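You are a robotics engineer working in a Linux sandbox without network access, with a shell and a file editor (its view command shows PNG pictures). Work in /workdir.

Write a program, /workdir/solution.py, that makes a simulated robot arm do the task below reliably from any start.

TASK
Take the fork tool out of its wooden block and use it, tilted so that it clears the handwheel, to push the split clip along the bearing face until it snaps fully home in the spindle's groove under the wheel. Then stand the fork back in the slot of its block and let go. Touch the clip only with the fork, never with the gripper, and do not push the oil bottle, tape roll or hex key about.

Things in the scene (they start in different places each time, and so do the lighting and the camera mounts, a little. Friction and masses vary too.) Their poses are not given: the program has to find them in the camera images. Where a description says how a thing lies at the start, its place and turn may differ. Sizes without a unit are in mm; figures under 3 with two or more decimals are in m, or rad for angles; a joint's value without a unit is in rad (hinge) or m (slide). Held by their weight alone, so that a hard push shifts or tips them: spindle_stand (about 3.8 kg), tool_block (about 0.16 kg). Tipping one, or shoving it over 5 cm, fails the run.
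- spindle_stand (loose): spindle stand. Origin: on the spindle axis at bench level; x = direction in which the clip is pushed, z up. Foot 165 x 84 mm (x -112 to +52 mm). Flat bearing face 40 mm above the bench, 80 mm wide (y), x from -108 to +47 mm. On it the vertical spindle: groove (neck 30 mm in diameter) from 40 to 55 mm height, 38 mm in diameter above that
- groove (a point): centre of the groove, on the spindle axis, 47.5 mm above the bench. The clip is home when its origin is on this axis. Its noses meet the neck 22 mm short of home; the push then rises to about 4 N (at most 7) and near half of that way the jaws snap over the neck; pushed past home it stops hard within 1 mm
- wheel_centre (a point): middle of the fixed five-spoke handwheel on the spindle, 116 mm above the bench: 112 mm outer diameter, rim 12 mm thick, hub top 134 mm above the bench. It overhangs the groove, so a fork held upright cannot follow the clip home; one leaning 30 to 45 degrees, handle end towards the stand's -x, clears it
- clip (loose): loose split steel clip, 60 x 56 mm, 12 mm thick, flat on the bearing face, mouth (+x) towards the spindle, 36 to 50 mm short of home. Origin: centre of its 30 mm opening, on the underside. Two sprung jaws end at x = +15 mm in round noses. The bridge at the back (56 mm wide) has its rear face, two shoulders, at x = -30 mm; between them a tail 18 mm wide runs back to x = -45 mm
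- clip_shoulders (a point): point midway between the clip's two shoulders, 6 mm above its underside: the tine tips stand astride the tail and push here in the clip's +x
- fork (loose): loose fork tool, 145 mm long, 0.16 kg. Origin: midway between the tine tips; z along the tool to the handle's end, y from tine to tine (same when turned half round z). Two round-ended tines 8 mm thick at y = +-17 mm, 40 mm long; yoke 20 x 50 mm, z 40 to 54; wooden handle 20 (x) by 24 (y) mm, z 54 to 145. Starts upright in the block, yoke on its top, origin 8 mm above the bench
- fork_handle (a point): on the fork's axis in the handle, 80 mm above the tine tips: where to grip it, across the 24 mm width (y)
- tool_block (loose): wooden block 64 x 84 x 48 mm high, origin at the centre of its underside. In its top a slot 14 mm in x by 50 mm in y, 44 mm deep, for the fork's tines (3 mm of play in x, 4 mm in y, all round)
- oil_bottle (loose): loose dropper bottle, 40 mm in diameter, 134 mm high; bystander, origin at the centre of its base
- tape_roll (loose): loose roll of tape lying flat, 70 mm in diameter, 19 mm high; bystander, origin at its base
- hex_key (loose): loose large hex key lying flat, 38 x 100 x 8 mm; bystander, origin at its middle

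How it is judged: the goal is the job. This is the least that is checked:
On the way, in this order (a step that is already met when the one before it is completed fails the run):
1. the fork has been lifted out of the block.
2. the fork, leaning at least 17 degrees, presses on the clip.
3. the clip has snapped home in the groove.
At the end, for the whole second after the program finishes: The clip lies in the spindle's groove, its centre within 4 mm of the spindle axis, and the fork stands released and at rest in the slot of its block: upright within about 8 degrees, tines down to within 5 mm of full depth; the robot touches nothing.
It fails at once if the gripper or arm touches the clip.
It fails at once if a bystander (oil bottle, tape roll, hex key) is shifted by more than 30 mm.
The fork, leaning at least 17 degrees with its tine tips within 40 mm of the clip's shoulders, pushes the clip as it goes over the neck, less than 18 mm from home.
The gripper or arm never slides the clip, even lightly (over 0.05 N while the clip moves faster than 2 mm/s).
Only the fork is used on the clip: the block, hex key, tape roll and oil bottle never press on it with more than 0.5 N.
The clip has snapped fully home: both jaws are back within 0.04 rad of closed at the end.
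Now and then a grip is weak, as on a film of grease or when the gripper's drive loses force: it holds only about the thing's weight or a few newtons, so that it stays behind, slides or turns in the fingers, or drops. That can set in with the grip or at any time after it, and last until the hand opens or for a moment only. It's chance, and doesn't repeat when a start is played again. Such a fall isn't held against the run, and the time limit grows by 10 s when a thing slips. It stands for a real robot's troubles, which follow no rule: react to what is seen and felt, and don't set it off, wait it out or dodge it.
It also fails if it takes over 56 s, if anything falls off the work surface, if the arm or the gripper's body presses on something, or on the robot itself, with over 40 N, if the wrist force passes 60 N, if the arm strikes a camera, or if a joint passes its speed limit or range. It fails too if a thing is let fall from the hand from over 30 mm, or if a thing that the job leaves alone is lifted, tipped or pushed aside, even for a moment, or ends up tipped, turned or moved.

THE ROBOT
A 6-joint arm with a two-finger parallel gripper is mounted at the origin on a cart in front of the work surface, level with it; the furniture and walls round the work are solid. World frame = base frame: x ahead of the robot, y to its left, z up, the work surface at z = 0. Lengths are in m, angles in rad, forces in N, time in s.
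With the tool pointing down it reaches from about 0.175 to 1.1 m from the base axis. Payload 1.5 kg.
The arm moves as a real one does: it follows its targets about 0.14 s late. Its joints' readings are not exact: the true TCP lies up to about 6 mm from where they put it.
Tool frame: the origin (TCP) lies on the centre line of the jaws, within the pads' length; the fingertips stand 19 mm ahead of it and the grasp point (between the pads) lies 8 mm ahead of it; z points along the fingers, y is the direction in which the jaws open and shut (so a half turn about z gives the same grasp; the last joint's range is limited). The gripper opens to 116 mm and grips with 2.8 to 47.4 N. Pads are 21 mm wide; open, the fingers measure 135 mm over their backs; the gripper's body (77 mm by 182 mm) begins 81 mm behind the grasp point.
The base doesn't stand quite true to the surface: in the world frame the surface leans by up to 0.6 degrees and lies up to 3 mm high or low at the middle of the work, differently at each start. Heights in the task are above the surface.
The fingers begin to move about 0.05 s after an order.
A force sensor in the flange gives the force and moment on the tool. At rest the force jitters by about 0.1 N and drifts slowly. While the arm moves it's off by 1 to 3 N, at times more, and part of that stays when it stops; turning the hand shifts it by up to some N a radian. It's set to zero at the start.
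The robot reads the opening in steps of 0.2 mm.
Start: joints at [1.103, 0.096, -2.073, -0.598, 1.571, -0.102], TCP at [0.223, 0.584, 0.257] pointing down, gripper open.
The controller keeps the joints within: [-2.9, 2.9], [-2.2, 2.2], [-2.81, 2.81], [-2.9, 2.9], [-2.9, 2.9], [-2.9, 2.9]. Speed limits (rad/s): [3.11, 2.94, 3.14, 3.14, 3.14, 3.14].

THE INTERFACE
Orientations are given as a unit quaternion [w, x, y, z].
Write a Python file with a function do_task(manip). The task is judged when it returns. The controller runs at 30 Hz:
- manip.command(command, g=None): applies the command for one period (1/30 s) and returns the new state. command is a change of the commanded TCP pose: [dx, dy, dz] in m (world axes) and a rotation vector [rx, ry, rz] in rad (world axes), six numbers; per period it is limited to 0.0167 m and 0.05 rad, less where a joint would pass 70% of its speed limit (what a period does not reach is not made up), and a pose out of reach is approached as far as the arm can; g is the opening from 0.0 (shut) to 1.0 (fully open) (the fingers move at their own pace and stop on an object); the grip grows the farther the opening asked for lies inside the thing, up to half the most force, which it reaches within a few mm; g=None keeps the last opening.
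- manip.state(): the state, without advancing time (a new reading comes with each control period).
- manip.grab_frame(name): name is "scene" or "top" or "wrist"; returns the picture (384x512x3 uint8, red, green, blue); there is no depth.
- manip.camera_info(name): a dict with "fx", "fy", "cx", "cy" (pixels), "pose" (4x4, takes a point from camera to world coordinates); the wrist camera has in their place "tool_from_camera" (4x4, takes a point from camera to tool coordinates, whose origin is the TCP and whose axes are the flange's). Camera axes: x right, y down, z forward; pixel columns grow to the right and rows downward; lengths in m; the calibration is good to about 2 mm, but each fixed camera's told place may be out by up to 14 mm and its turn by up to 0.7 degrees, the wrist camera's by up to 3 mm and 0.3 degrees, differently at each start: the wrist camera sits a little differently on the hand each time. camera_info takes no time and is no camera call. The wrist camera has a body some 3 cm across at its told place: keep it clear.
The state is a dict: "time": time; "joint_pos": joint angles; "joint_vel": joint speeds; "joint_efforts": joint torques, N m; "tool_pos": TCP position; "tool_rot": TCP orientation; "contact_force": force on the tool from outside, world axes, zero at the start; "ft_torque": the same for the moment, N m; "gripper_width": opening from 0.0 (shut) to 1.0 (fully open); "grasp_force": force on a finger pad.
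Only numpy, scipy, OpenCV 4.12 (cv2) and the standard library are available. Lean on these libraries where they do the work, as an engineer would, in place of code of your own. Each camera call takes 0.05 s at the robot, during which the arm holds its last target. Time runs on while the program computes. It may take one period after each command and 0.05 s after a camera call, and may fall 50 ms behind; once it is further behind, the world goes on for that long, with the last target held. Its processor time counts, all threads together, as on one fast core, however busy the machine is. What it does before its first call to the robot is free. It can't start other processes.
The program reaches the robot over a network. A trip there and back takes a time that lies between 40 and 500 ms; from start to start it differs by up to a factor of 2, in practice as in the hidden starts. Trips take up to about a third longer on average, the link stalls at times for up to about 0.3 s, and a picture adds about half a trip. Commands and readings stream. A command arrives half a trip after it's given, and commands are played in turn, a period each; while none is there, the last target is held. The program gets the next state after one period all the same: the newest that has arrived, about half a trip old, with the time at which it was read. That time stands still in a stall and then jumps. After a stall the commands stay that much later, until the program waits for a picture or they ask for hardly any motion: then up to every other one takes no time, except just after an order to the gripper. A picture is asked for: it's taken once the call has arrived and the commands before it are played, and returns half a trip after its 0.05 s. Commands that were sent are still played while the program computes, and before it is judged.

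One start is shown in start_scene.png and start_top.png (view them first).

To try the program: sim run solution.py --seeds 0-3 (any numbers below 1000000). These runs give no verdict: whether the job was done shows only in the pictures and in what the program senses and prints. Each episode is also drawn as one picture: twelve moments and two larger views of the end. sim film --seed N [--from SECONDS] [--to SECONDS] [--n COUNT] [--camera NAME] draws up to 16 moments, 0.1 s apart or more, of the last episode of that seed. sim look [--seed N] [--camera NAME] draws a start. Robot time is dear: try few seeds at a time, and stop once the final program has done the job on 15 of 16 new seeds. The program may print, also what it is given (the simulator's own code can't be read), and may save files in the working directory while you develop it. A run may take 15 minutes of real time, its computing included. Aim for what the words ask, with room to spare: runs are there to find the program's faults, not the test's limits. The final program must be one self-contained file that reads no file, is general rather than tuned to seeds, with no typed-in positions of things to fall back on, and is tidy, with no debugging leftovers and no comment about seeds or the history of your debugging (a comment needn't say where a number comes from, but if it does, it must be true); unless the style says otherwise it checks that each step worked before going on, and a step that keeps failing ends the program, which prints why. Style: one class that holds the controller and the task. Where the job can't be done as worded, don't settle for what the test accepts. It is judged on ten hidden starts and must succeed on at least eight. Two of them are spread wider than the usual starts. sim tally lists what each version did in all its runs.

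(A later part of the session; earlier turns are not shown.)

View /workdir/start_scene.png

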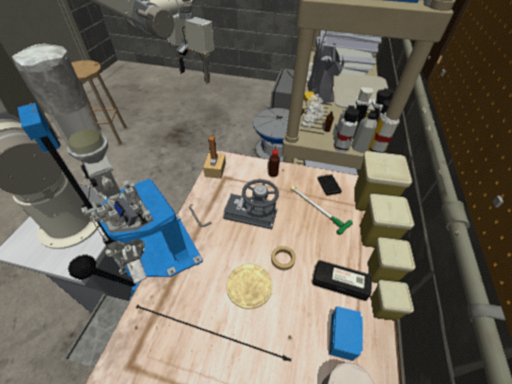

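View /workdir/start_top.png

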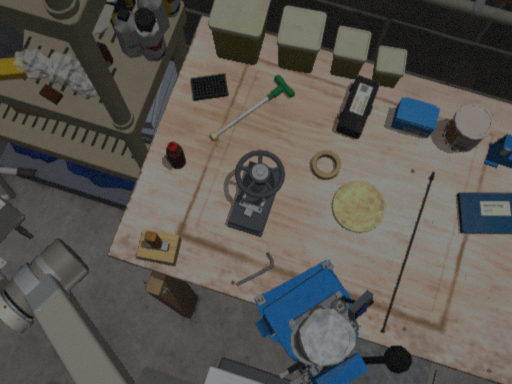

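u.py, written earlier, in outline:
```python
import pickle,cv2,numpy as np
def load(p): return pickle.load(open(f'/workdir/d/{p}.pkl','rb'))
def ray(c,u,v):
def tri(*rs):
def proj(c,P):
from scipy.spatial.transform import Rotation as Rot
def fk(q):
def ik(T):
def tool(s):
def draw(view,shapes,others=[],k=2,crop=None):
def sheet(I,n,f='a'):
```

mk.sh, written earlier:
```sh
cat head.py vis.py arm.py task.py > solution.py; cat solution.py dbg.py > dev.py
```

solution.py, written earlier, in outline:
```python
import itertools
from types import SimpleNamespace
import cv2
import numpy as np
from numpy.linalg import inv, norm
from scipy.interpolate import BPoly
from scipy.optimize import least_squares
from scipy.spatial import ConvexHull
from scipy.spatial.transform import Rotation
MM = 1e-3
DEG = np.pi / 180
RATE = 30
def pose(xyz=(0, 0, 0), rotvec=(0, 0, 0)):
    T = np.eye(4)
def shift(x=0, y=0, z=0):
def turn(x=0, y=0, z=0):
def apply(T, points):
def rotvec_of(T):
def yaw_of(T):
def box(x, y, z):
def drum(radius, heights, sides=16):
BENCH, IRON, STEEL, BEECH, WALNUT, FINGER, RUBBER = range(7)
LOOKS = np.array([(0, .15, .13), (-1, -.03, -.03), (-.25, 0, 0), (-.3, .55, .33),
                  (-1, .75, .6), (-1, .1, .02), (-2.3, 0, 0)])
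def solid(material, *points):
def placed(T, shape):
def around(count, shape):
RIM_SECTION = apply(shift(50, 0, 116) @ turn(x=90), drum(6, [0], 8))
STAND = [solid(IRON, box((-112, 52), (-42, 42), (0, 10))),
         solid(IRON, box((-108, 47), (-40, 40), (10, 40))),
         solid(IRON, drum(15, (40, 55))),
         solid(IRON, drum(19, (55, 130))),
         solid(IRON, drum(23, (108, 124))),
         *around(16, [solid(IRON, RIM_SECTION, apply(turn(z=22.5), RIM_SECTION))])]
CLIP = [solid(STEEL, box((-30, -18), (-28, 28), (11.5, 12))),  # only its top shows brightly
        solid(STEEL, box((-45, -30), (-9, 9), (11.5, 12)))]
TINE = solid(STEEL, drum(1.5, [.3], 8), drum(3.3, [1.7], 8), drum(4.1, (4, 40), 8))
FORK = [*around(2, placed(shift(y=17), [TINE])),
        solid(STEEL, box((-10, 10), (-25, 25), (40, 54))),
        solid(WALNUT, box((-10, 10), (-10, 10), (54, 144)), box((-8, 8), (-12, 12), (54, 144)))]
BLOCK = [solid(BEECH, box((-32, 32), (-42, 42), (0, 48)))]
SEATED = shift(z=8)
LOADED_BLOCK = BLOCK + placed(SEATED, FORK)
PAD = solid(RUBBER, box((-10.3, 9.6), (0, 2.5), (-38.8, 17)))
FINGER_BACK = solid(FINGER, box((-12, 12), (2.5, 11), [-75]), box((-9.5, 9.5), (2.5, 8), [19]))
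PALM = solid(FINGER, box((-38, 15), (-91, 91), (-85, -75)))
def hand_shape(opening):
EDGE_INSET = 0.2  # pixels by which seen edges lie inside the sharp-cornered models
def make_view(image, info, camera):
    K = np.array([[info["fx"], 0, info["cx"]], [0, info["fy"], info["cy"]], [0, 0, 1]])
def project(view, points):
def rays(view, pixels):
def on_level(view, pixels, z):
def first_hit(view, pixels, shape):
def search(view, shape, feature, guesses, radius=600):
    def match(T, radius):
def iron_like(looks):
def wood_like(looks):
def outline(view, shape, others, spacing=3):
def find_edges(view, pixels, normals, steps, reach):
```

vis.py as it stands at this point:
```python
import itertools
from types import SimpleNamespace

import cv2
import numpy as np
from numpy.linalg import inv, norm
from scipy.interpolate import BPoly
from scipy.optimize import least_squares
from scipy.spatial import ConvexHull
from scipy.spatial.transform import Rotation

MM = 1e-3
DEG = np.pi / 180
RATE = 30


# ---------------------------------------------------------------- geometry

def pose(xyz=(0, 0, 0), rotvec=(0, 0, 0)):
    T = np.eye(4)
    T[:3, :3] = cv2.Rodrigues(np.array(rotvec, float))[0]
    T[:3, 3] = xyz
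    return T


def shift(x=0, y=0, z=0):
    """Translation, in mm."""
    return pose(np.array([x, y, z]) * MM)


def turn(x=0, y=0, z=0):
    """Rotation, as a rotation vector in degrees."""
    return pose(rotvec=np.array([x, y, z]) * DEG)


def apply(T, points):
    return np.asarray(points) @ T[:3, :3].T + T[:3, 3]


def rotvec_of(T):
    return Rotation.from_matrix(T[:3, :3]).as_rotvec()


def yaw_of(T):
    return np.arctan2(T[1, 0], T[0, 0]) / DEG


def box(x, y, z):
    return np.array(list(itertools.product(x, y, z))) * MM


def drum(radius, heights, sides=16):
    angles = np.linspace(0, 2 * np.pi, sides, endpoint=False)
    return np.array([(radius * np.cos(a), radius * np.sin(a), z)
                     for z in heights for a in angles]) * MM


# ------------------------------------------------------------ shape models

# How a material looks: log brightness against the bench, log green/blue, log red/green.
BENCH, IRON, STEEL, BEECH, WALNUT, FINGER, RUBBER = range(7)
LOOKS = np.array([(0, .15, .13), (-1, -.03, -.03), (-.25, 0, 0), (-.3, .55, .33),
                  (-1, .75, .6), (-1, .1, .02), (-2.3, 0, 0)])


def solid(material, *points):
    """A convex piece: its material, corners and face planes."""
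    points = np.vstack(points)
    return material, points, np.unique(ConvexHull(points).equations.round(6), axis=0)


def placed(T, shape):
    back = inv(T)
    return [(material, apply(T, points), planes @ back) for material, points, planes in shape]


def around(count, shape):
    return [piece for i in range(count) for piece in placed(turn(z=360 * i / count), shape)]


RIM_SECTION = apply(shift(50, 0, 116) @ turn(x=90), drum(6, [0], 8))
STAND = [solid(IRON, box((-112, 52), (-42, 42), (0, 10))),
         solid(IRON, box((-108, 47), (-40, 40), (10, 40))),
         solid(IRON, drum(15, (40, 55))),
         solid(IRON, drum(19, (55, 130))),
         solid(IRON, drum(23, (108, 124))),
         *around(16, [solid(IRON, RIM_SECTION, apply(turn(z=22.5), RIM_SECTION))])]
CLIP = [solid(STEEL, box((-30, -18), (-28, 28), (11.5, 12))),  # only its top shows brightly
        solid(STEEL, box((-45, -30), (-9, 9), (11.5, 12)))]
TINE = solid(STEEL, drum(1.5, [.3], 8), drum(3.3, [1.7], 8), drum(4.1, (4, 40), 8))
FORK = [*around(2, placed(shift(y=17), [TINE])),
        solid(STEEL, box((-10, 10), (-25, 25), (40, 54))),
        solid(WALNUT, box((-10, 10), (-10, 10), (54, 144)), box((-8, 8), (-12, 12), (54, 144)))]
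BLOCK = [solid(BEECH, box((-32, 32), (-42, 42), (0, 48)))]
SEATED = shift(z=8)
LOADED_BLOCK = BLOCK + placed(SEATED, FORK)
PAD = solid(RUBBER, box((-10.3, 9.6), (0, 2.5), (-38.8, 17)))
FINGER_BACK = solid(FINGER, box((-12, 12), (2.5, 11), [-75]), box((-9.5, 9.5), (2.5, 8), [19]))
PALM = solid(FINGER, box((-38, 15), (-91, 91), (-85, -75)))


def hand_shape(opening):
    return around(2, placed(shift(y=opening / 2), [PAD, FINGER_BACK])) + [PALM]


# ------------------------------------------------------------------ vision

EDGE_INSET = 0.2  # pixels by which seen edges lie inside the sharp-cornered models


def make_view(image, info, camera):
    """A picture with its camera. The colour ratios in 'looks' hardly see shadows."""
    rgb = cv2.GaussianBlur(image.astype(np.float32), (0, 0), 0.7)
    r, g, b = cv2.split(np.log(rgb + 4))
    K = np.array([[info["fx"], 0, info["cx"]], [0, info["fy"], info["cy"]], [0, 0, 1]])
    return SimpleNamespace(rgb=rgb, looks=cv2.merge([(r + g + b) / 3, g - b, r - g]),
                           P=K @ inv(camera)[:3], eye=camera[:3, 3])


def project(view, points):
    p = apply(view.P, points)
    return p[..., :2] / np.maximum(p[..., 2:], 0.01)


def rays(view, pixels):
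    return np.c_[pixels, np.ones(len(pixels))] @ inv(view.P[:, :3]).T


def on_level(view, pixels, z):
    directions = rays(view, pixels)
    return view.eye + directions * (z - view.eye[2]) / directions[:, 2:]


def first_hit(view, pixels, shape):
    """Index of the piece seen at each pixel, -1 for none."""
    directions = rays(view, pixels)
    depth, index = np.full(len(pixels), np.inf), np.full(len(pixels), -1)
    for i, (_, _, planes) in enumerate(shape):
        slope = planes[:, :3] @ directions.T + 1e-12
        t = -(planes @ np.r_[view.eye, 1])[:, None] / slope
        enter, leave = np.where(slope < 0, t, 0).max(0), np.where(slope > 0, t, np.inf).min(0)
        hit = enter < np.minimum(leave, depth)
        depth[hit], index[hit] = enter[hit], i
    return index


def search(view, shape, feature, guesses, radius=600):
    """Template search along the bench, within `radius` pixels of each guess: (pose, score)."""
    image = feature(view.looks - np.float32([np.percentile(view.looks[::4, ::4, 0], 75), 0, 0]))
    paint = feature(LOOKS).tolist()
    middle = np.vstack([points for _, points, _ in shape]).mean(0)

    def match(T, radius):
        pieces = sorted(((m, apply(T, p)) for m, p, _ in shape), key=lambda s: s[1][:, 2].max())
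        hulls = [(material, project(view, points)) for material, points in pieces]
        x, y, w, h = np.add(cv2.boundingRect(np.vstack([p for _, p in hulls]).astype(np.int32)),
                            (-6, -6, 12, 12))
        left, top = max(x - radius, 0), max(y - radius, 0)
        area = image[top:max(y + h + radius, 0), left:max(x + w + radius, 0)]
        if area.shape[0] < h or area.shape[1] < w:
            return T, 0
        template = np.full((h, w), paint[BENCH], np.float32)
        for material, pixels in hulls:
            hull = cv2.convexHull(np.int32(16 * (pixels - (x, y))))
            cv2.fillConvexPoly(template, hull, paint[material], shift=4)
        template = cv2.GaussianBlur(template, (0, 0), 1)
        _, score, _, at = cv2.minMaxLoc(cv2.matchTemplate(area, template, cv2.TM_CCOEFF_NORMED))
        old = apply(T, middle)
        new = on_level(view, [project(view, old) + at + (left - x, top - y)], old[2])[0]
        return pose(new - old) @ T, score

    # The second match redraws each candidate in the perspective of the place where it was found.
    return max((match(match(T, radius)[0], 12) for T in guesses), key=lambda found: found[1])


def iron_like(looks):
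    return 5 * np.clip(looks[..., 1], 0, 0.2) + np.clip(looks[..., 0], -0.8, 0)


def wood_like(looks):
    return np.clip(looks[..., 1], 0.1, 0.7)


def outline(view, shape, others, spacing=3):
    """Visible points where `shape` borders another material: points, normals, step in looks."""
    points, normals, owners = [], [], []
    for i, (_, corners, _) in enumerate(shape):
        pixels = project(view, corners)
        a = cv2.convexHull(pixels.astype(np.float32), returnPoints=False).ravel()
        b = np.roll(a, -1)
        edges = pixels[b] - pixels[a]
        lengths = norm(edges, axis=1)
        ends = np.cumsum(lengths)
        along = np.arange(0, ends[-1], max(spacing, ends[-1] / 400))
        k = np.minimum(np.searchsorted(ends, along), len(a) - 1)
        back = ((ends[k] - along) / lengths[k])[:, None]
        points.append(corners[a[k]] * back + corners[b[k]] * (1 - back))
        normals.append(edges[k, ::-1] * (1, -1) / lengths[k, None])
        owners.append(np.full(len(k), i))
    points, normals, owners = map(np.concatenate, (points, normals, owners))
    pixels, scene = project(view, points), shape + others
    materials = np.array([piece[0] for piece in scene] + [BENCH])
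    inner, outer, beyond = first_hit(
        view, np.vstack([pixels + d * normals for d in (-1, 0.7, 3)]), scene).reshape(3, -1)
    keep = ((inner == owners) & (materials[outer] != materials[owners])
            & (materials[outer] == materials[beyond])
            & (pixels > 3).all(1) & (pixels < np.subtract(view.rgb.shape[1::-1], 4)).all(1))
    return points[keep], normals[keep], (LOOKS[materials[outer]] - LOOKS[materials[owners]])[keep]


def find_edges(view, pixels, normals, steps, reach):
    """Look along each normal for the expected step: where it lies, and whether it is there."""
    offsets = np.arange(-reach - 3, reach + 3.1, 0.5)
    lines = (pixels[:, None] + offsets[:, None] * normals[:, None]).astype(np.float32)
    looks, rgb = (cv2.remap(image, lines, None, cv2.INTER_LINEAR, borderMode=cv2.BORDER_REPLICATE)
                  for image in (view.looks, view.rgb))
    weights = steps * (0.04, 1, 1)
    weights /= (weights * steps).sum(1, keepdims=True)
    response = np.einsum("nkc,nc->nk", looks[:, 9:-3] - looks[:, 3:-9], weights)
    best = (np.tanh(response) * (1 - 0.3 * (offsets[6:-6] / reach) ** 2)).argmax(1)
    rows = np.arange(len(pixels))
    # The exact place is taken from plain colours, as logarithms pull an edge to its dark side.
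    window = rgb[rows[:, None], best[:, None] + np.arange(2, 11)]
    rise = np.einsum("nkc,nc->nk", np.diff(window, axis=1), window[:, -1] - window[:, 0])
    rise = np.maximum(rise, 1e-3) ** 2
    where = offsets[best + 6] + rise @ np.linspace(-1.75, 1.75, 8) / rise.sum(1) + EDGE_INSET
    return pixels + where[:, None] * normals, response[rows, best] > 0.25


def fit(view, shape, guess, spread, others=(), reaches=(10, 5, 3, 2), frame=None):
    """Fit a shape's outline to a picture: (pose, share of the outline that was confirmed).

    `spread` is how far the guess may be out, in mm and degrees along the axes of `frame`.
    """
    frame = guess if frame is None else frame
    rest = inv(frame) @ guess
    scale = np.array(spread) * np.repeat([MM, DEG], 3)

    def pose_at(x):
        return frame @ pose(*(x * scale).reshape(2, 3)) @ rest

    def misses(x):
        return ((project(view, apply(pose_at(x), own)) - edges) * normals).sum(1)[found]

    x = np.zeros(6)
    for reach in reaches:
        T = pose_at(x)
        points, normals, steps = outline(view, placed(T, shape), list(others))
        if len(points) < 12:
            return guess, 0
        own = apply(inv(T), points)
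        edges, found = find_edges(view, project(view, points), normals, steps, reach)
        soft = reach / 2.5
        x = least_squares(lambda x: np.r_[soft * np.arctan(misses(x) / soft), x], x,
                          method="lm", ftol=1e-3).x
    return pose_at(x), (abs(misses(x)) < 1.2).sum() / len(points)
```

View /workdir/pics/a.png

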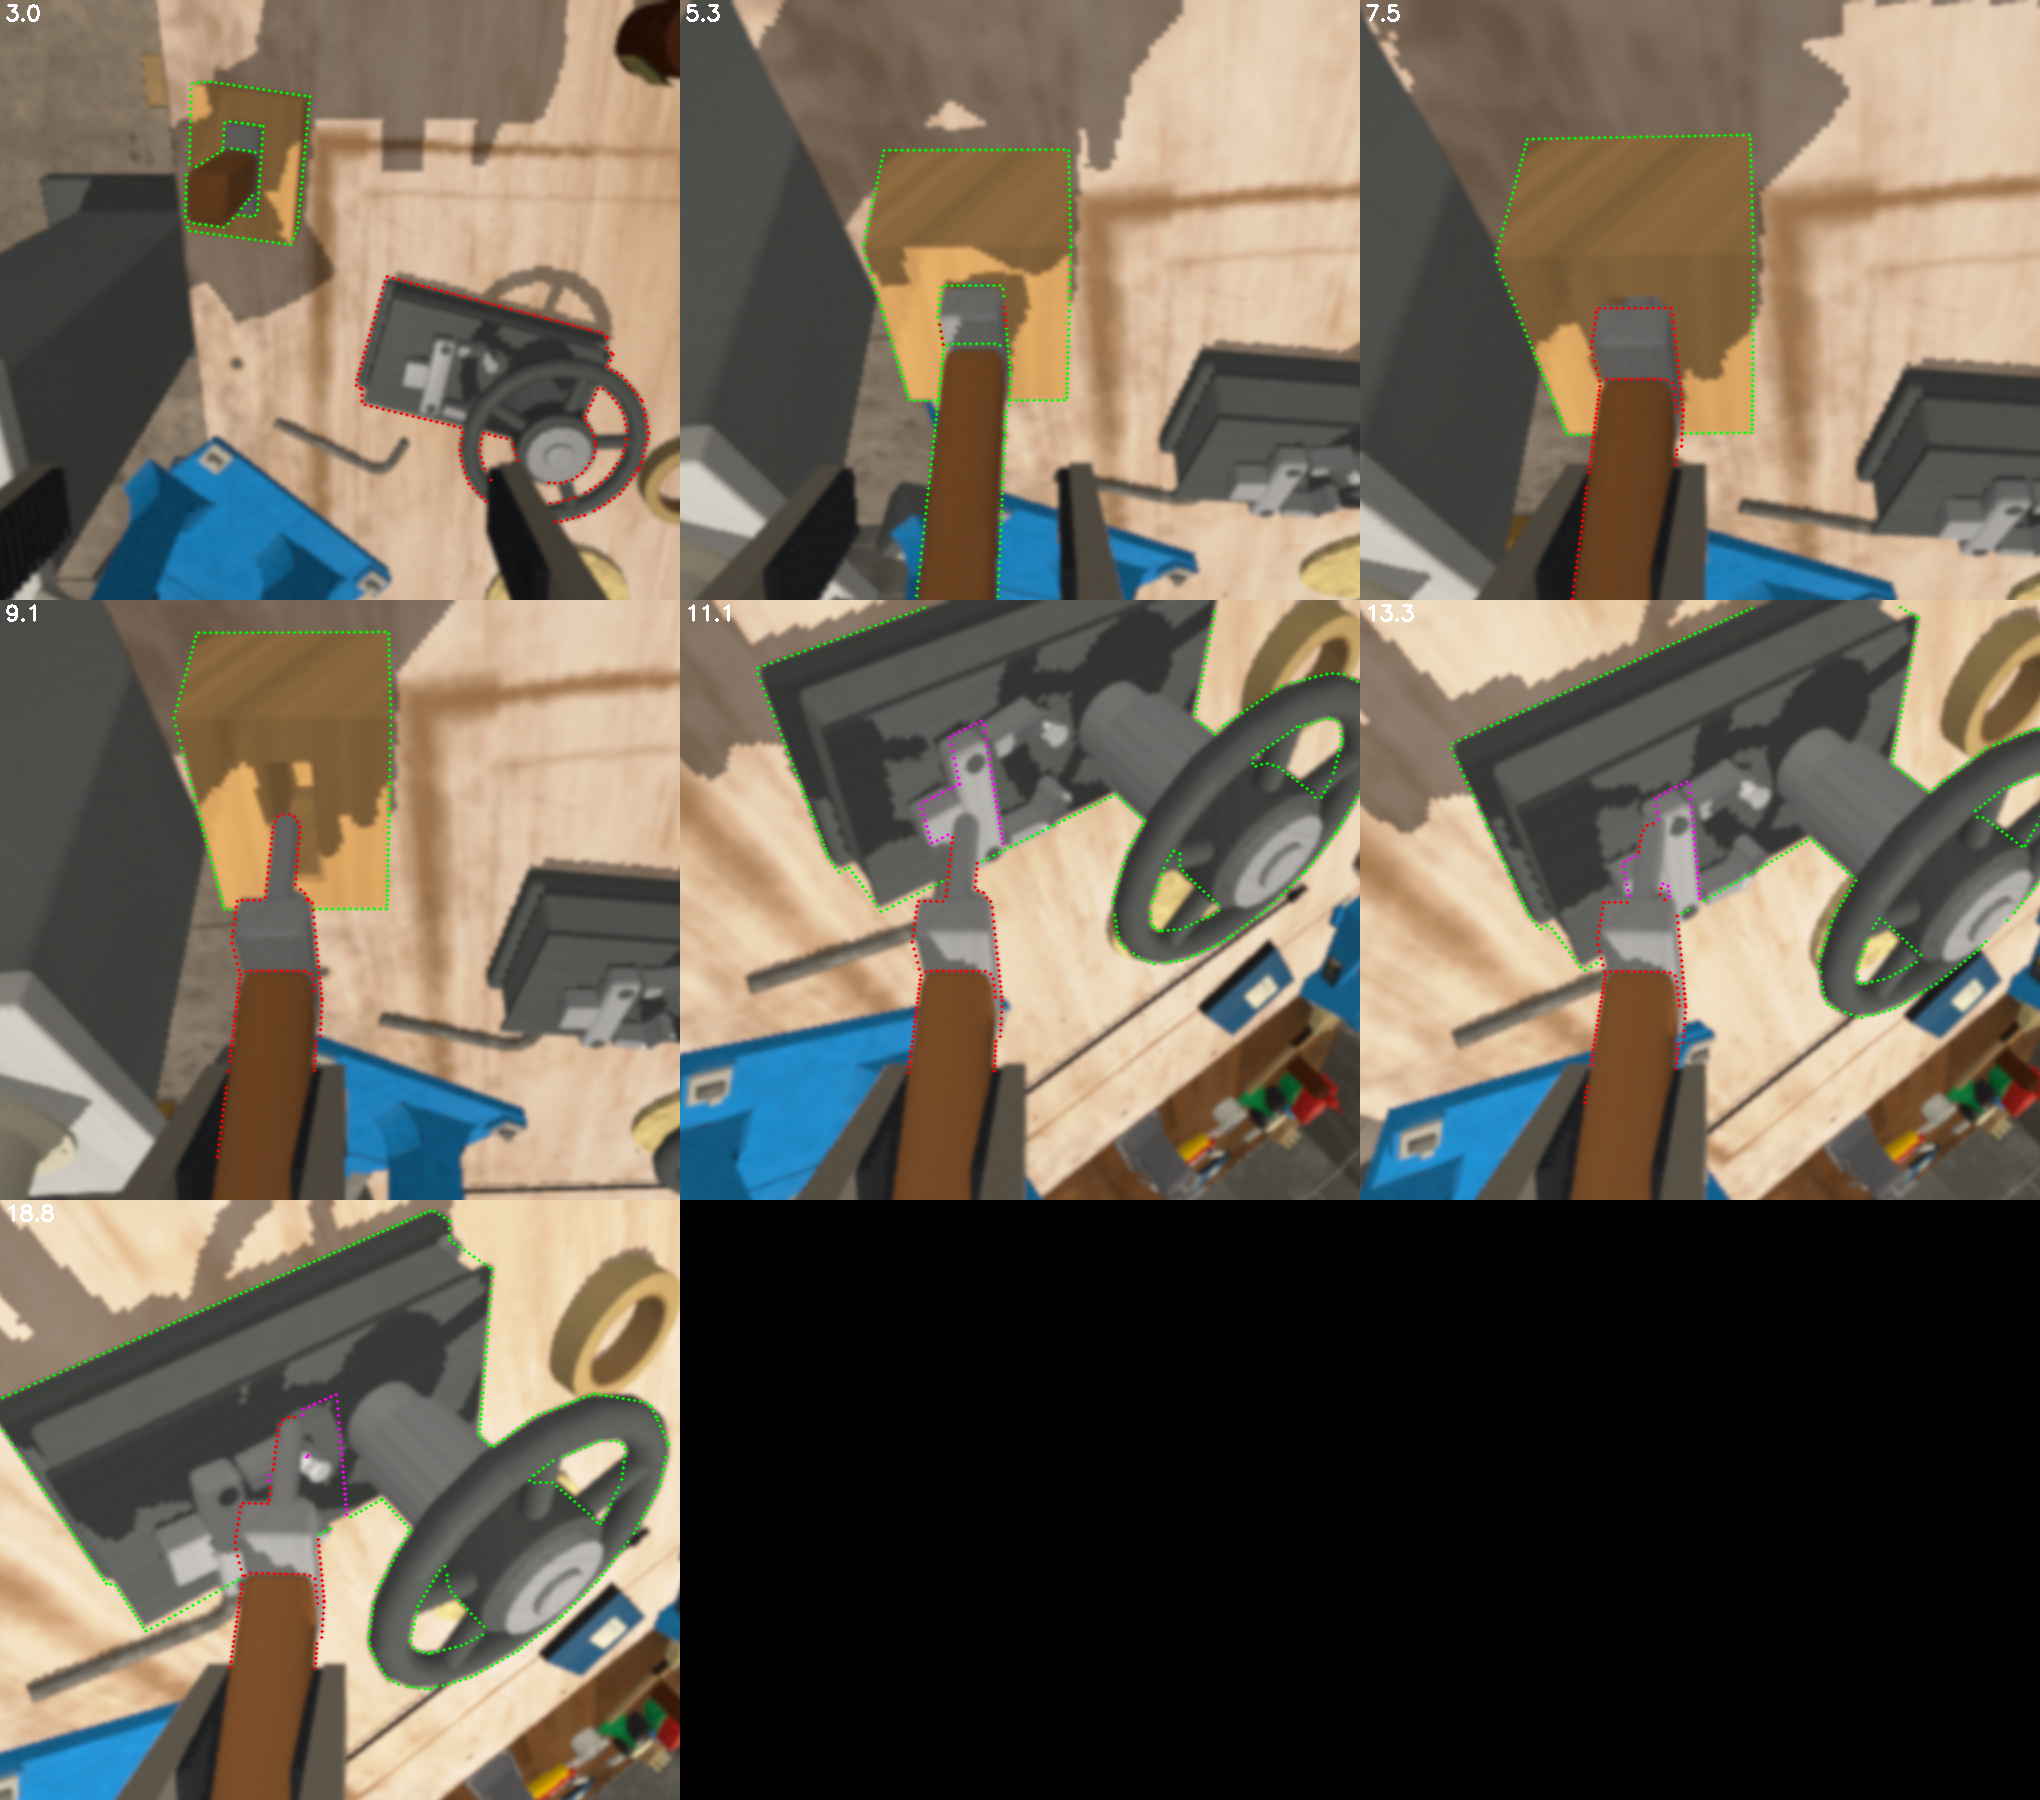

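```bash
cd /workdir; cat > lg.py <<'E'
import sys
from u import *
log,pics=load('r_'+sys.argv[1]);a,b,k=float(sys.argv[2]),float(sys.argv[3]),int(sys.argv[4])
L=[l for l in log if a<=l[1]['time']<=b];f0=L[0][1]['contact_force'];m0=L[0][1]['ft_torque']
for T,s,g in L[::k]:
    print('%.2f'%s['time'],(T[:3,3]*1e3).round(1),((s['tool_pos']-T[:3,3])*1e3).round(1),np.degrees(Rot.from_matrix((tool(s)@np.linalg.inv(T))[:3,:3]).as_rotvec()).round(1),'F',(s['contact_force']-f0).round(1),(s['ft_torque']-m0).round(2),'w%.1f g%.1f'%(s['gripper_width']*116,s['grasp_force']))
E
python3 lg.py 10 5.2 19 4; python3 -c "
from u import *
log,p=load('r_10')
sheet([cv2.convertScaleAbs(cv2.resize(x['im'][90:384,160:270,::-1],None,fx=4,fy=4,interpolation=cv2.INTER_CUBIC),alpha=1.4) for x in p[3:7]],4)"
```

View /workdir/pics/a.png

```text
5.37 [370.2 343.7 141.6] [0.2 0.4 0.8] [ 0.1 -0.   0. ] F [0. 0. 0.] [0. 0. 0.] w56.1 g0.0
5.50 [369.9 341.4 138.9] [0.5 2.6 3.4] [ 0.1 -0.   0.1] F [ 0.  -0.1 -0. ] [ 0.    0.01 -0.01] w56.1 g0.0
5.54 [369.  335.4 131.9] [ 1.5  8.6 10.4] [ 0.  -0.   0.2] F [-0.2 -0.   0.1] [0.   0.01 0.  ] w56.1 g0.0
5.77 [367.8 327.6 122.6] [ 2.7 16.2 17.3] [ 0.1 -0.2  0.5] F [-0.2  0.5  0.2] [ 0.01 -0.01  0.  ] w56.1 g0.0
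5.89 [366.7 320.4 114.1] [ 2.5 19.1 20.5] [ 0.1 -0.2  0.6] F [0.4 0.9 0.2] [-0.02  0.    0.01] w56.1 g0.0
6.03 [366.  316.1 109. ] [ 1.6 13.6 15.3] [-0.  -0.   0.4] F [0.4 1.  0.5] [-0.01  0.   -0.  ] w56.1 g0.0
6.17 [365.9 315.5 108.4] [0.4 5.7 7. ] [-0.   0.   0.2] F [ 0.1 -0.4 -0.2] [-0.03 -0.02  0.01] w56.1 g0.0
6.29 [365.9 315.5 108.4] [-0.1  1.2  2. ] [-0.   0.1  0. ] F [-0.2 -0.4 -0.4] [-0.02 -0.01  0.02] w56.1 g0.0
6.43 [365.9 315.5 108.4] [0.2 0.4 0.9] [ 0.1  0.  -0. ] F [-0.1  0.2  0.5] [-0.01 -0.01  0.01] w56.1 g0.0
6.55 [365.9 315.5 108.4] [0.4 0.5 0.9] [ 0.1 -0.  -0. ] F [-0.3  0.4  0.3] [-0.01 -0.02  0.01] w56.1 g0.0
6.70 [365.9 315.5 108.4] [0.4 0.6 0.9] [ 0.1 -0.  -0. ] F [-0.1  0.5  0.5] [-0.01 -0.02  0.01] w46.8 g0.0
6.83 [365.9 315.5 108.4] [0.4 0.6 0.9] [ 0.1 -0.   0. ] F [0.1 0.6 0.2] [-0.01 -0.02  0.01] w30.1 g0.0
6.94 [365.9 315.5 108.4] [0.4 0.6 0.9] [ 0.1 -0.   0. ] F [0.  0.3 0.5] [-0.03 -0.01  0.  ] w20.0 g23.6
7.10 [365.9 315.5 108.4] [0.4 0.6 0.9] [ 0.1 -0.   0. ] F [-0.3  0.6  0.3] [-0.02 -0.01  0.  ] w20.0 g23.6
7.22 [365.9 315.5 108.4] [0.4 0.6 0.9] [ 0.1 -0.   0. ] F [-0.1  0.2  0.5] [-0.03 -0.02  0.  ] w20.0 g23.6
7.37 [365.9 315.5 108.4] [0.4 0.5 0.9] [ 0.1 -0.   0. ] F [0.  1.5 3.8] [-0.27  0.06 -0.02] w20.0 g23.6
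7.65 [365.9 315.5 109.4] [ 0.4  0.5 -0.1] [ 0.1 -0.   0. ] F [-0.2  1.7  3.9] [-0.27  0.05 -0.01] w20.0 g23.6
7.79 [365.9 315.5 113.9] [ 0.4  0.4 -4.6] [ 0.1 -0.   0. ] F [-0.2  1.6  3.8] [-0.27  0.06 -0.01] w20.0 g23.6
7.92 [365.9 315.5 121.4] [ -0.4  -0.3 -10.9] [-0.   0.1  0. ] F [-0.1 -0.4 -1.7] [ 0.21 -0.05  0.01] w20.0 g23.6
8.05 [365.9 315.5 130.9] [ -1.9  -1.8 -14.7] [-0.2  0.2  0. ] F [ 0.4 -0.1 -1.8] [ 0.18 -0.1   0.06] w19.8 g23.7
8.18 [365.9 315.5 141.3] [ -3.   -2.8 -15.9] [-0.2  0.3  0. ] F [-0.5  0.5 -1.3] [ 0.2  -0.03 -0.  ] w19.8 g23.7
8.32 [365.9 315.5 151.1] [ -1.1  -0.9 -12.9] [-0.   0.1  0. ] F [-0.3  0.  -1. ] [ 0.19 -0.03  0.01] w19.8 g23.7
8.46 [365.9 315.5 159.2] [ 0.   0.1 -9.9] [ 0.1 -0.   0. ] F [ 0.3  0.1 -1.8] [ 0.17 -0.03 -0.  ] w19.8 g23.7
8.59 [365.9 315.5 164.5] [ 0.2  0.3 -6.6] [ 0.1 -0.1  0. ] F [-0.2  0.1 -1. ] [ 0.2  -0.02  0.  ] w19.8 g23.7
8.72 [365.9 315.5 166.4] [ 0.3  0.4 -2.4] [ 0.1 -0.1  0. ] F [-0.2 -0.  -1.6] [ 0.18 -0.04  0.  ] w19.8 g23.7
8.85 [365.9 315.5 166.4] [0.4 0.4 0.2] [ 0.1 -0.1  0. ] F [-0.4  0.2 -2.1] [ 0.21 -0.04 -0.01] w19.8 g23.7
8.99 [365.9 315.5 166.4] [0.2 0.3 0.6] [ 0.1 -0.   0. ] F [-0.3  0.1 -1.7] [ 0.19 -0.03 -0.01] w19.8 g23.7
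9.26 [364.5 315.  167.3] [ 1.5  0.8 -0.4] [0.3 0.7 0.2] F [-0.2 -0.1 -1.6] [ 0.19 -0.03 -0.01] w19.8 g23.7
9.39 [359.8 311.8 170.7] [ 7.3  3.7 -1.7] [1.1 3.1 0.4] F [-0.1 -0.8 -2.2] [ 0.21 -0.04  0.01] w19.8 g23.7
9.53 [356.4 303.3 174.3] [9.  9.7 0. ] [1.7 5.4 0.8] F [ 0.2  0.9 -1.7] [0.22 0.01 0.02] w19.8 g23.7
9.67 [359.8 287.1 175.1] [ 1.9 18.3  2.5] [2.2 7.2 1.2] F [-0.1  1.1 -1.2] [ 0.22  0.08 -0.  ] w19.8 g23.7
9.80 [372.3 263.8 171.8] [-9.1 28.6  7.5] [2.5 8.  1.5] F [-0.6 -0.7 -1.2] [0.21 0.13 0.04] w19.8 g23.7
9.93 [391.2 237.3 165.3] [-19.6  36.7  11.8] [2.4 7.5 1.8] F [-1.1  0.4 -1.6] [ 0.29  0.25 -0.01] w19.8 g23.7
10.07 [409.4 215.  158.7] [-21.1  34.6  14.4] [2.1 5.7 1.6] F [-0.7 -1.  -2.1] [0.26 0.29 0.02] w19.8 g23.7
10.19 [419.  203.9 155.1] [-13.8  23.8  12.6] [1.5 3.2 1. ] F [ 0.5 -0.2 -1.9] [0.29 0.3  0.04] w19.8 g23.7
10.32 [419.4 203.4 155. ] [-2.8  8.3  6.9] [0.6 0.8 0.3] F [ 0.8 -0.4 -2.8] [0.31 0.33 0.05] w19.8 g23.7
10.46 [419.4 203.4 155. ] [0.8 3.5 4.6] [0.3 0.  0.2] F [ 1.  -0.2 -2.8] [0.31 0.34 0.03] w19.8 g23.7
10.59 [419.4 203.4 155. ] [1.  2.5 3.3] [ 0.2 -0.1  0.2] F [ 0.5  0.6 -2.5] [0.32 0.35 0.03] w19.8 g23.7
10.72 [419.4 203.4 155. ] [0.5 1.6 2.1] [ 0.1 -0.1  0.1] F [ 0.6  0.4 -2.1] [0.32 0.36 0.02] w19.8 g23.7
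10.87 [419.4 203.4 155. ] [0.3 1.  1.3] [ 0.1 -0.   0.1] F [ 0.4  0.1 -1.8] [0.34 0.36 0.02] w19.8 g23.7
11.12 [419.5 203.6 154.7] [0.2 0.3 1.2] [ 0.1 -0.   0.1] F [ 0.6  0.2 -1.7] [0.34 0.35 0.03] w19.8 g23.7
11.12 [421.  206.8 149.7] [-1.3 -2.9  6.2] [-0.2 -0.   1.3] F [ 0.6  0.2 -1.7] [0.34 0.35 0.03] w19.8 g23.7
11.48 [422.7 210.7 143.6] [-3.1 -6.9 12.1] [-0.4 -0.   2.6] F [ 0.5  0.2 -1.8] [0.33 0.34 0.03] w19.8 g23.7
11.62 [423.  211.4 142.3] [-4.5 -7.7  9.6] [-0.4 -0.1  2.3] F [ 0.7 -0.6 -1.9] [0.34 0.36 0.02] w19.8 g23.7
11.75 [423.  211.4 139.7] [-3.6 -4.5  5.7] [-0.3  0.1  1.1] F [ 0.   0.1 -2.5] [0.36 0.35 0.03] w19.8 g23.7
11.88 [423.  211.4 135.6] [-0.1 -0.3  7.7] [-0.  -0.   0.3] F [ 0.6  0.1 -1.8] [0.37 0.29 0.06] w19.8 g23.7
12.01 [423.  211.4 131.8] [ 0.2  0.4 10.3] [ 0.  -0.   0.1] F [ 0.9  0.4 -2.2] [0.35 0.31 0.03] w19.8 g23.7
12.14 [423.  211.4 129.8] [-0.4  0.1  9.4] [-0.1  0.2  0.1] F [ 0.7 -0.2 -2.3] [ 0.35  0.33 -0.  ] w19.8 g23.7
12.28 [423.  211.4 129.7] [1.5 1.1 6.7] [ 0.  -0.2  0.1] F [-1.4 -0.7 10.4] [-2.07 -0.32 -0.38] w19.8 g23.8
12.42 [423.  211.4 129.7] [3.8 1.4 5.4] [ 0.  -0.7  0.2] F [ 0.1 -0.1 18.2] [-3.39 -1.3  -0.02] w20.0 g24.1
12.55 [423.  211.4 129.7] [4.6 1.5 5. ] [ 0.  -0.8  0.2] F [ 2.  -0.7 18. ] [-3.57 -1.73  0.29] w20.0 g24.2
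12.68 [423.  211.4 129.7] [4.8 1.5 5. ] [ 0.  -0.9  0.2] F [ 2.9 -0.9 16.8] [-3.36 -1.85  0.48] w20.0 g24.2
12.82 [423.  211.4 129.7] [4.8 1.5 5. ] [ 0.  -0.9  0.2] F [ 2.6 -0.1 16.9] [-3.26 -1.75  0.43] w20.2 g24.2
12.95 [423.  211.4 129.7] [4.8 1.5 5. ] [ 0.  -0.9  0.2] F [ 2.8 -0.1 16.5] [-3.21 -1.77  0.46] w20.2 g24.2
12.96 [423.  211.4 129.7] [4.8 1.5 5. ] [ 0.  -0.9  0.2] F [ 3.  -0.2 16.4] [-3.22 -1.77  0.48] w20.2 g24.2
13.45 [423.  211.4 129.7] [4.8 1.5 5. ] [ 0.  -0.9  0.2] F [ 3.  -0.5 15.9] [-3.16 -1.81  0.52] w20.2 g24.2
13.58 [425.  213.3 130.1] [ 3.  -0.3  4.7] [-1.7 -1.2  0.3] F [ 1.  -1.3 16.6] [-3.39 -1.45  0.08] w20.0 g24.2
13.71 [425.7 213.9 130.2] [4.5 1.  4.4] [-1.2 -1.1  0.2] F [ 0.4 -2.3 19.7] [-4.03 -1.36 -0.2 ] w20.2 g24.0
13.85 [425.9 213.8 130.2] [6.5 1.8 4.4] [-0.4 -1.1  0.1] F [ 0.9 -2.8 19.1] [-4.16 -1.57 -0.14] w20.5 g24.3
13.98 [426.6 213.6 130.2] [6.3 2.5 4.5] [-0.2 -1.1  0.1] F [-0.9 -0.8 21.9] [-4.27 -1.5  -0.25] w20.5 g24.3
14.12 [428.  213.1 130.2] [5.4 3.  4.6] [-0.2 -1.1  0.2] F [-2.8  1.  24.3] [-4.37 -1.27 -0.49] w20.3 g24.2
14.24 [429.8 212.4 130.2] [4.2 3.5 4.9] [-0.1 -1.1  0.2] F [-4.7  2.4 26.2] [-4.4  -1.03 -0.73] w20.2 g24.0
14.38 [432.2 211.6 130.1] [3.1 3.1 5.1] [-0.  -1.   0.1] F [ 2.7 -0.1 14. ] [-2.81 -1.64  0.46] w20.3 g24.2
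14.52 [434.9 210.6 130.1] [2.  3.2 5.4] [ 0.1 -1.   0.1] F [ 0.5  3.7 15.8] [-2.24 -1.27  0.37] w20.3 g23.9
14.65 [438.  209.6 130.1] [0.6 3.5 5.2] [ 0.2 -1.   0.1] F [-3.6  4.4 22.6] [-3.49 -1.05 -0.34] w20.3 g24.0
14.78 [441.3 208.4 130.1] [0.1 3.6 5.3] [ 0.1 -1.   0.1] F [-4.4  3.5 22.6] [-3.81 -0.94 -0.56] w20.2 g24.0
14.91 [444.8 207.1 130.1] [-0.4  3.6  5.3] [ 0.1 -1.   0.1] F [-4.3  2.7 23.4] [-3.99 -0.89 -0.66] w20.2 g24.0
15.05 [448.3 205.9 130.1] [-0.3  3.4  5.3] [ 0.1 -1.   0.1] F [-4.5  2.7 24.1] [-4.11 -0.88 -0.71] w20.2 g24.0
15.18 [451.8 204.7 130. ] [-0.2  3.3  5.3] [ 0.1 -1.   0.1] F [-4.8  2.4 24.2] [-4.14 -0.86 -0.73] w20.2 g24.0
15.32 [455.2 203.5 130. ] [-0.1  3.1  5.3] [ 0.  -1.   0.1] F [-1.7  0.5 19.6] [-3.73 -1.21 -0.27] w20.2 g24.0
15.44 [458.2 202.4 130. ] [0.1 3.  5.3] [ 0.1 -1.   0.1] F [-1.6  1.1 20. ] [-3.69 -1.17 -0.27] w20.2 g24.0
15.57 [461.  201.4 130. ] [0.4 2.4 4.9] [ 0.  -0.9  0. ] F [ 3.7 -1.8 13.1] [-2.95 -1.62  0.43] w20.3 g24.1
15.72 [463.3 200.6 130. ] [-2.6  1.5  0.9] [ 0.2 -0.1 -0.1] F [ 0.9  0.6 -1.9] [0.31 0.27 0.08] w20.0 g23.4
15.85 [465.2 199.9 130. ] [-3.5  0.6 -0.5] [ 0.   0.2 -0.1] F [ 1.   0.4 -2.4] [0.35 0.31 0.05] w20.0 g23.4
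15.98 [466.5 199.5 130. ] [-3.3  0.  -0.6] [-0.   0.2 -0. ] F [ 0.1  0.1 -2.1] [0.34 0.31 0.04] w20.0 g23.4
16.11 [467.2 199.2 130. ] [-1.8  0.4  0.1] [0.  0.1 0. ] F [ 0.7 -0.2 -2.6] [0.32 0.29 0.04] w20.0 g23.4
16.25 [467.4 199.1 130. ] [-0.4  0.4  0.6] [ 0.1 -0.   0. ] F [ 0.5  0.1 -2.3] [0.32 0.29 0.05] w20.0 g23.4
16.38 [467.6 199.1 130. ] [-0.2  0.4  0.7] [ 0.1 -0.   0. ] F [ 0.3  0.1 -2.5] [0.32 0.3  0.04] w20.0 g23.4
16.52 [468.  198.9 130. ] [-0.4  0.6  0.8] [ 0.1 -0.   0.1] F [ 0.5  0.1 -2.2] [0.32 0.31 0.04] w20.0 g23.4
16.65 [468.6 198.7 130. ] [-0.6  0.7  0.8] [ 0.1 -0.   0.1] F [ 0.3  0.4 -2.5] [0.32 0.31 0.03] w20.0 g23.4
16.77 [469.4 198.4 129.9] [-0.7  0.8  0.8] [ 0.1 -0.   0.1] F [ 0.2  0.2 -2.5] [0.31 0.31 0.03] w20.0 g23.4
16.92 [470.2 198.2 129.9] [-0.8  0.7  0.8] [ 0.1 -0.   0.1] F [ 0.5  0.2 -2.5] [0.32 0.29 0.03] w20.0 g23.4
17.04 [470.9 197.9 129.9] [-0.8  0.7  0.8] [ 0.1 -0.   0.1] F [ 0.2  0.1 -2.5] [0.32 0.3  0.05] w20.0 g23.4
17.18 [471.5 197.7 129.9] [-0.6  0.7  0.8] [ 0.1 -0.   0.1] F [ 0.1  0.2 -2.3] [0.32 0.3  0.02] w20.0 g23.4
17.32 [471.9 197.5 129.9] [-0.4  0.6  0.8] [ 0.1 -0.   0.1] F [ 0.2  0.4 -2. ] [0.32 0.3  0.03] w20.0 g23.4
17.44 [472.1 197.5 129.9] [-0.1  0.5  0.8] [ 0.1 -0.   0.1] F [ 0.2 -0.  -2.3] [0.34 0.3  0.03] w20.0 g23.4
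17.57 [472.1 197.5 129.9] [0.1 0.4 0.8] [ 0.1 -0.   0.1] F [ 0.4  0.2 -2.6] [0.33 0.29 0.03] w20.0 g23.4
17.71 [472.1 197.5 129.9] [0.2 0.4 0.8] [ 0.1 -0.   0.1] F [ 0.5  0.1 -2.5] [0.32 0.28 0.03] w20.0 g23.4
17.84 [471.7 197.6 129.9] [0.6 0.3 0.8] [ 0.1 -0.   0.1] F [ 0.4  0.  -2.4] [0.31 0.29 0.03] w20.0 g23.4
17.98 [468.8 198.6 130. ] [ 3.5 -0.8  0.8] [ 0.1 -0.   0.1] F [ 0.4  0.1 -2.4] [0.34 0.29 0.02] w20.0 g23.4
18.12 [465.2 199.9 130. ] [ 7.1 -2.   0.8] [ 0.1 -0.2 -0.1] F [ 0.1  0.2 -2.7] [0.31 0.3  0.03] w20.0 g23.4
18.24 [463.6 200.5 130. ] [ 7.  -1.4  0.7] [ 0.1 -0.2 -0.2] F [ 0.6 -0.3 -2.8] [0.33 0.32 0.02] w20.0 g23.4
18.38 [463.6 200.5 130. ] [4.1 0.7 1.8] [ 0.2 -0.3 -0.1] F [ 0.7  0.4 -2.1] [0.32 0.31 0.03] w20.0 g23.4
18.52 [463.6 200.5 130. ] [1.7 0.6 1.3] [ 0.1 -0.1  0. ] F [ 0.6  0.1 -2.5] [0.32 0.32 0.03] w20.0 g23.4
18.65 [463.6 200.5 130. ] [0.8 0.5 1. ] [ 0.1 -0.1  0. ] F [ 0.6  0.1 -2.4] [0.33 0.32 0.01] w20.0 g23.4
```

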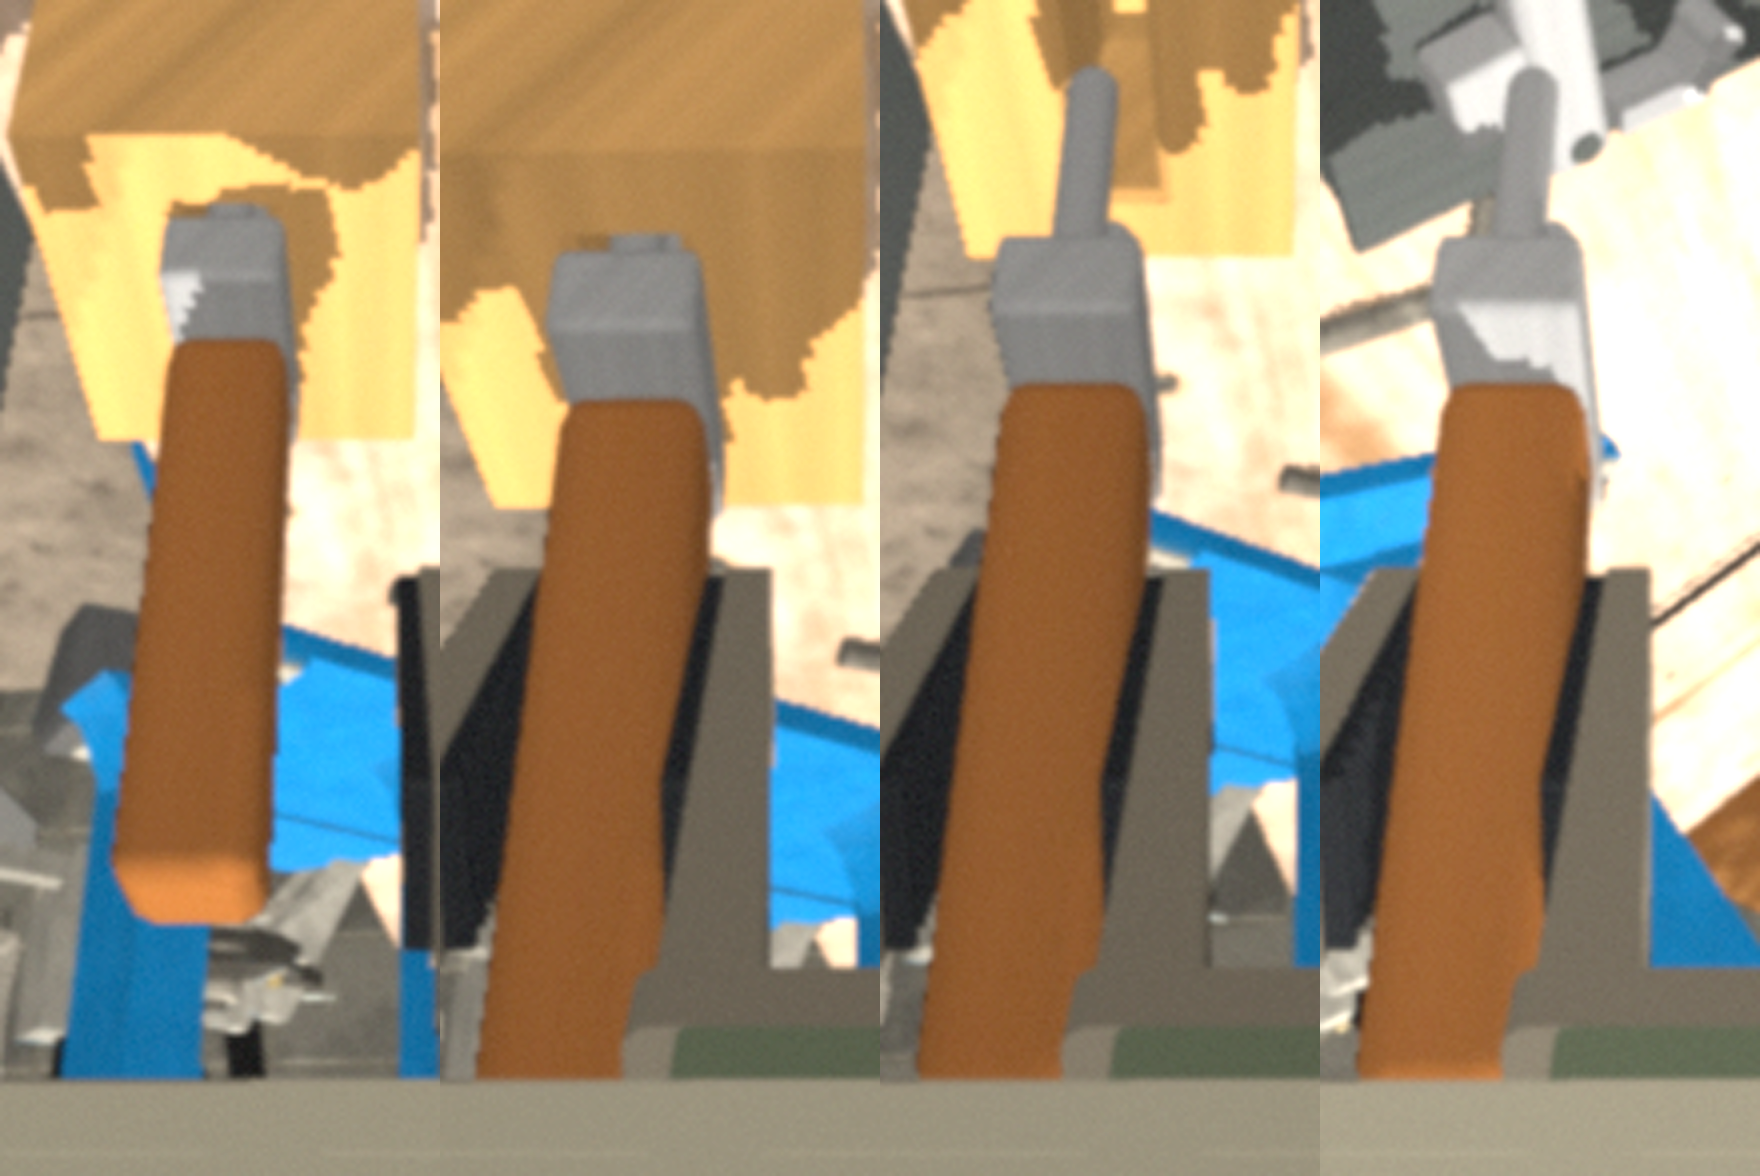

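```bash
cd /workdir; python3 - <<'E'
s=open('vis.py').read()
a=s.index("CLIP = [");b=s.index("TINE =")
s=s[:a]+'''CLIP = [solid(STEEL, box((-30, -18), (-28, 28), (11.5, 12))),
        solid(STEEL, box((-45, -30), (-9, 9), (11.5, 12))),
        solid(VAGUE, box((-30, -18), (-28, 28), (0, 11.5))),
        solid(VAGUE, box((-45, -30), (-9, 9), (0, 11.5))),
        *[solid(VAGUE, box((-17, 2), (y - 3, y + 3), (0, 12))) for y in (-21, 21)],
        *[solid(IRON, apply(shift(-24, y), drum(3.4, (12, 12.4)))) for y in (-22, 22)]]
'''+s[b:]
s=s.replace("""        solid(STEEL, box((-10, 10), (-25, 25), (40, 54))),
        solid(WALNUT, box((-10, 10), (-10, 10), (54, 144)), box((-8, 8), (-12, 12), (54, 144)))]""","""        solid(STEEL, rounded_box((-10, 10), (-25, 25), (40, 54), 1.5)),
        solid(WALNUT, rounded_box((-10, 10), (-12, 12), (54, 145), 3.5))]""")
s=s.replace('''def drum(''','''def rounded_box(x, y, z, radius):
    core = box(*[(low + radius, high - radius) for low, high in (x, y, z)])
    ball = np.array([v / norm(v) for v in box(*[(-1, 0, 1)] * 3) if v.any()]) * radius * MM
    return (core[:, None] + ball).reshape(-1, 3)


def drum(''')
s=s.replace("RUBBER = range(7)","RUBBER, VAGUE = range(8)").replace("(-2.3, 0, 0)])","(-2.3, 0, 0), (-.6, 0, 0)])")
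s=s.replace("log red/green.\n","log red/green.\n# VAGUE is steel that may look bright or dark with the light, so its edges are not used.\n")
s=s.replace("""            & (materials[outer] == materials[beyond])
""","""            & (materials[outer] == materials[beyond])
            & (materials[outer] != VAGUE) & (materials[owners] != VAGUE)
""").replace("(-1, 0.7, 3)","(-1, 0.7, 2)")
s=s.replace("max(spacing, ends[-1] / 400))","np.clip(spacing, ends[-1] / 400, ends[-1] / 16))")
s=s.replace('''    points = np.vstack(points)
    return material, points, np.unique(ConvexHull(points).equations.round(6), axis=0)''','''    hull = ConvexHull(np.vstack(points))
    return material, hull.points[hull.vertices], np.unique(hull.equations.round(6), axis=0)''')
open('vis.py','w').write(s)
E
sh mk.sh; cat > c6.py <<'E'
from u import *
import solution as M
from solution import *
S0=shift(554,215,6)@turn(z=-19.5)
for f,idx in (('s1_0',(0,1,2,3,5,6)),('s2_0',(0,2))):
  V,log,C=load(f);c=C['wrist']
  for i in idx:
    T=tool(V[i][1]);v=make_view(V[i][0],c,T@shift(1.7,-1.1,1.4)@c['tool_from_camera']);H=placed(T,hand_shape(116*V[i][1]['gripper_width']))
    S,s=fit(v,STAND,S0,(10,10,5,.3,.3,5),H)
    print(pp(S)[2],[(pp(inv(S)@K)[[0,1,5]].tolist(),round(float(k),2)) for K,k in [fit(v,CLIP,S@shift(x,0,40),(4,3,0,0,0,4),H+placed(S,STAND),(5,3,2)) for x in (-37,-43,-49)]])
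log,P=load('r_10')
def vw(p):
    T=tool(p['state']);return make_view(p['im'],p['info'],T@p['mount']),placed(T,hand_shape(116*p['state']['gripper_width'])),T
for p in (P[2],P[6],P[7]):
    v,H,T=vw(p);S=[X for n,X,q in p['fits'] if n=='STAND'][0]
    if p['pre']['hold'] is not None:H+=placed(T@p['pre']['hold'],FORK)
    print([(pp(inv(S)@K)[[0,1,5]].tolist(),round(float(k),2)) for K,k in [fit(v,CLIP,S@shift(x,0,40),(4,3,0,0,0,4),H+placed(S,STAND),(5,3,2)) for x in (-37,-43,-49)]])
def mk(a):
    t=solid(STEEL, drum(1.5, [.3+a[0]], 8), drum(3.3, [1.7+a[0]], 8), drum(4.1, (4+a[0], 40), 8))
    return [*around(2, placed(shift(y=17), [t])),solid(STEEL, rounded_box((-10, 10), (-25, 25), (40, 54), a[1])),solid(WALNUT, rounded_box((-10, 10), (-12, 12), (a[3], 145), a[2]))]
def ev(a,pr=False):
    F=mk(a);r=[]
    for p in P[3:6]:
        v,H,T=vw(p);B=p['fits'][0][1];H=H+placed(B,BLOCK);X,q=fit(v,F,p['fits'][1][1],(3,3,3,3,3,3),H,(4,2,2))
        Q,n,st=outline(v,placed(X,F),H,1);e,f=find_edges(v,project(v,Q),n,st,2);r.append(np.minimum(abs(((e-project(v,Q))*n).sum(1)),1.5).mean())
        if pr: print(pp(inv(T)@X),pp(inv(B)@X),q,r[-1])
    return np.mean(r)
a=np.array([0,1.5,3.5,54]);ev(a,1)
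for i,vals in enumerate([(-4,-3,-2,-1,0,1),(.5,1,1.5,2,3),(2,3,4,5,6),(50,52,54,55)]):
    R=[]
    for x in vals: b=a.copy();b[i]=x;R.append(ev(b))
    print(vals,np.round(R,3));a[i]=vals[np.argmin(R)]
ev(a,1)
E
python3 c6.py
```

```text
5.8 [([-36.2, 2.7, 3.2], 0.9), ([-36.2, 2.7, 3.2], 0.9), ([-46.7, 2.1, 3.1], 0.18)]
4.2 [([-36.1, 2.3, 2.9], 0.68), ([-36.1, 2.4, 3.0], 0.71), ([-46.5, 1.8, 2.8], 0.14)]
3.5 [([-36.3, 2.2, 2.8], 0.96), ([-36.3, 2.2, 2.8], 0.96), ([-47.6, 1.7, 2.5], 0.2)]
8.5 [([-38.2, 2.4, 3.0], 0.84), ([-38.4, 2.3, 2.7], 0.75), ([-47.0, 1.8, 2.9], 0.24)]
8.7 [([-36.7, 2.8, 3.2], 0.88), ([-46.0, 0.7, 0.2], 0.24), ([-47.1, 1.7, 2.4], 0.19)]
8.3 [([-36.4, 2.7, 2.7], 0.83), ([-45.3, 1.9, -2.2], 0.21), ([-46.0, 2.6, -0.8], 0.19)]
4.6 [([-37.0, 2.2, 2.8], 0.98), ([-37.1, 2.2, 2.8], 0.98), ([-48.4, 2.6, 2.8], 0.25)]
7.2 [([-35.9, 2.3, 3.1], 0.98), ([-46.3, 1.7, 3.0], 0.24), ([-46.3, 1.7, 3.0], 0.24)]
[([-40.8, -2.1, 4.3], 0.88), ([-40.8, -2.2, 4.3], 0.88), ([-42.3, 5.0, -0.2], 0.32)]
[([-38.3, -3.4, -2.2], 0.43), ([-41.1, -1.3, 3.9], 0.78), ([-51.1, -0.1, 6.5], 0.27)]
[([-40.8, -3.5, -0.9], 0.84), ([-40.9, -3.5, -1.0], 0.83), ([-47.0, 0.1, 2.9], 0.33)]
[  60.1    0.1  116.4 -138.9    0.5   89.9] [ 0.3  0.2  7.6  1.  -0.4  0.1] 0.9671052631578947 0.24666490663087445
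[  60.7   -0.1   72.6 -138.8    0.8   89.5] [ 0.   0.4  7.5  1.3 -0.3 -0.3] 0.9508196721311475 0.2830993545216231
[  62.1   -0.4   74.4 -139.4   -0.    90.1] [-0.1  0.5 62.7  0.6 -0.  -0.4] 1.0 0.1753227577574633
(-4, -3, -2, -1, 0, 1) [0.254 0.248 0.242 0.235 0.235 0.236]
(0.5, 1, 1.5, 2, 3) [0.235 0.235 0.235 0.259 0.35 ]
(2, 3, 4, 5, 6) [0.358 0.247 0.243 0.339 0.383]
(50, 52, 54, 55) [0.322 0.324 0.243 0.25 ]
[  59.6    0.1  116.2 -139.8    0.3   90. ] [ 0.3 -0.   8.1  0.1 -0.3 -0.1] 0.9473684210526315 0.2581936148567814
[  60.9   -0.    74.  -138.4    1.1   89.6] [ 0.  -0.4  6.2  1.7 -0.6 -0.3] 0.9905660377358491 0.2330828807342238
[  62.    -0.5   75.1 -139.7   -0.    90.2] [-0.2 -0.1 62.2  0.4 -0.1 -0.4] 0.9743589743589743 0.2374906152139034
```

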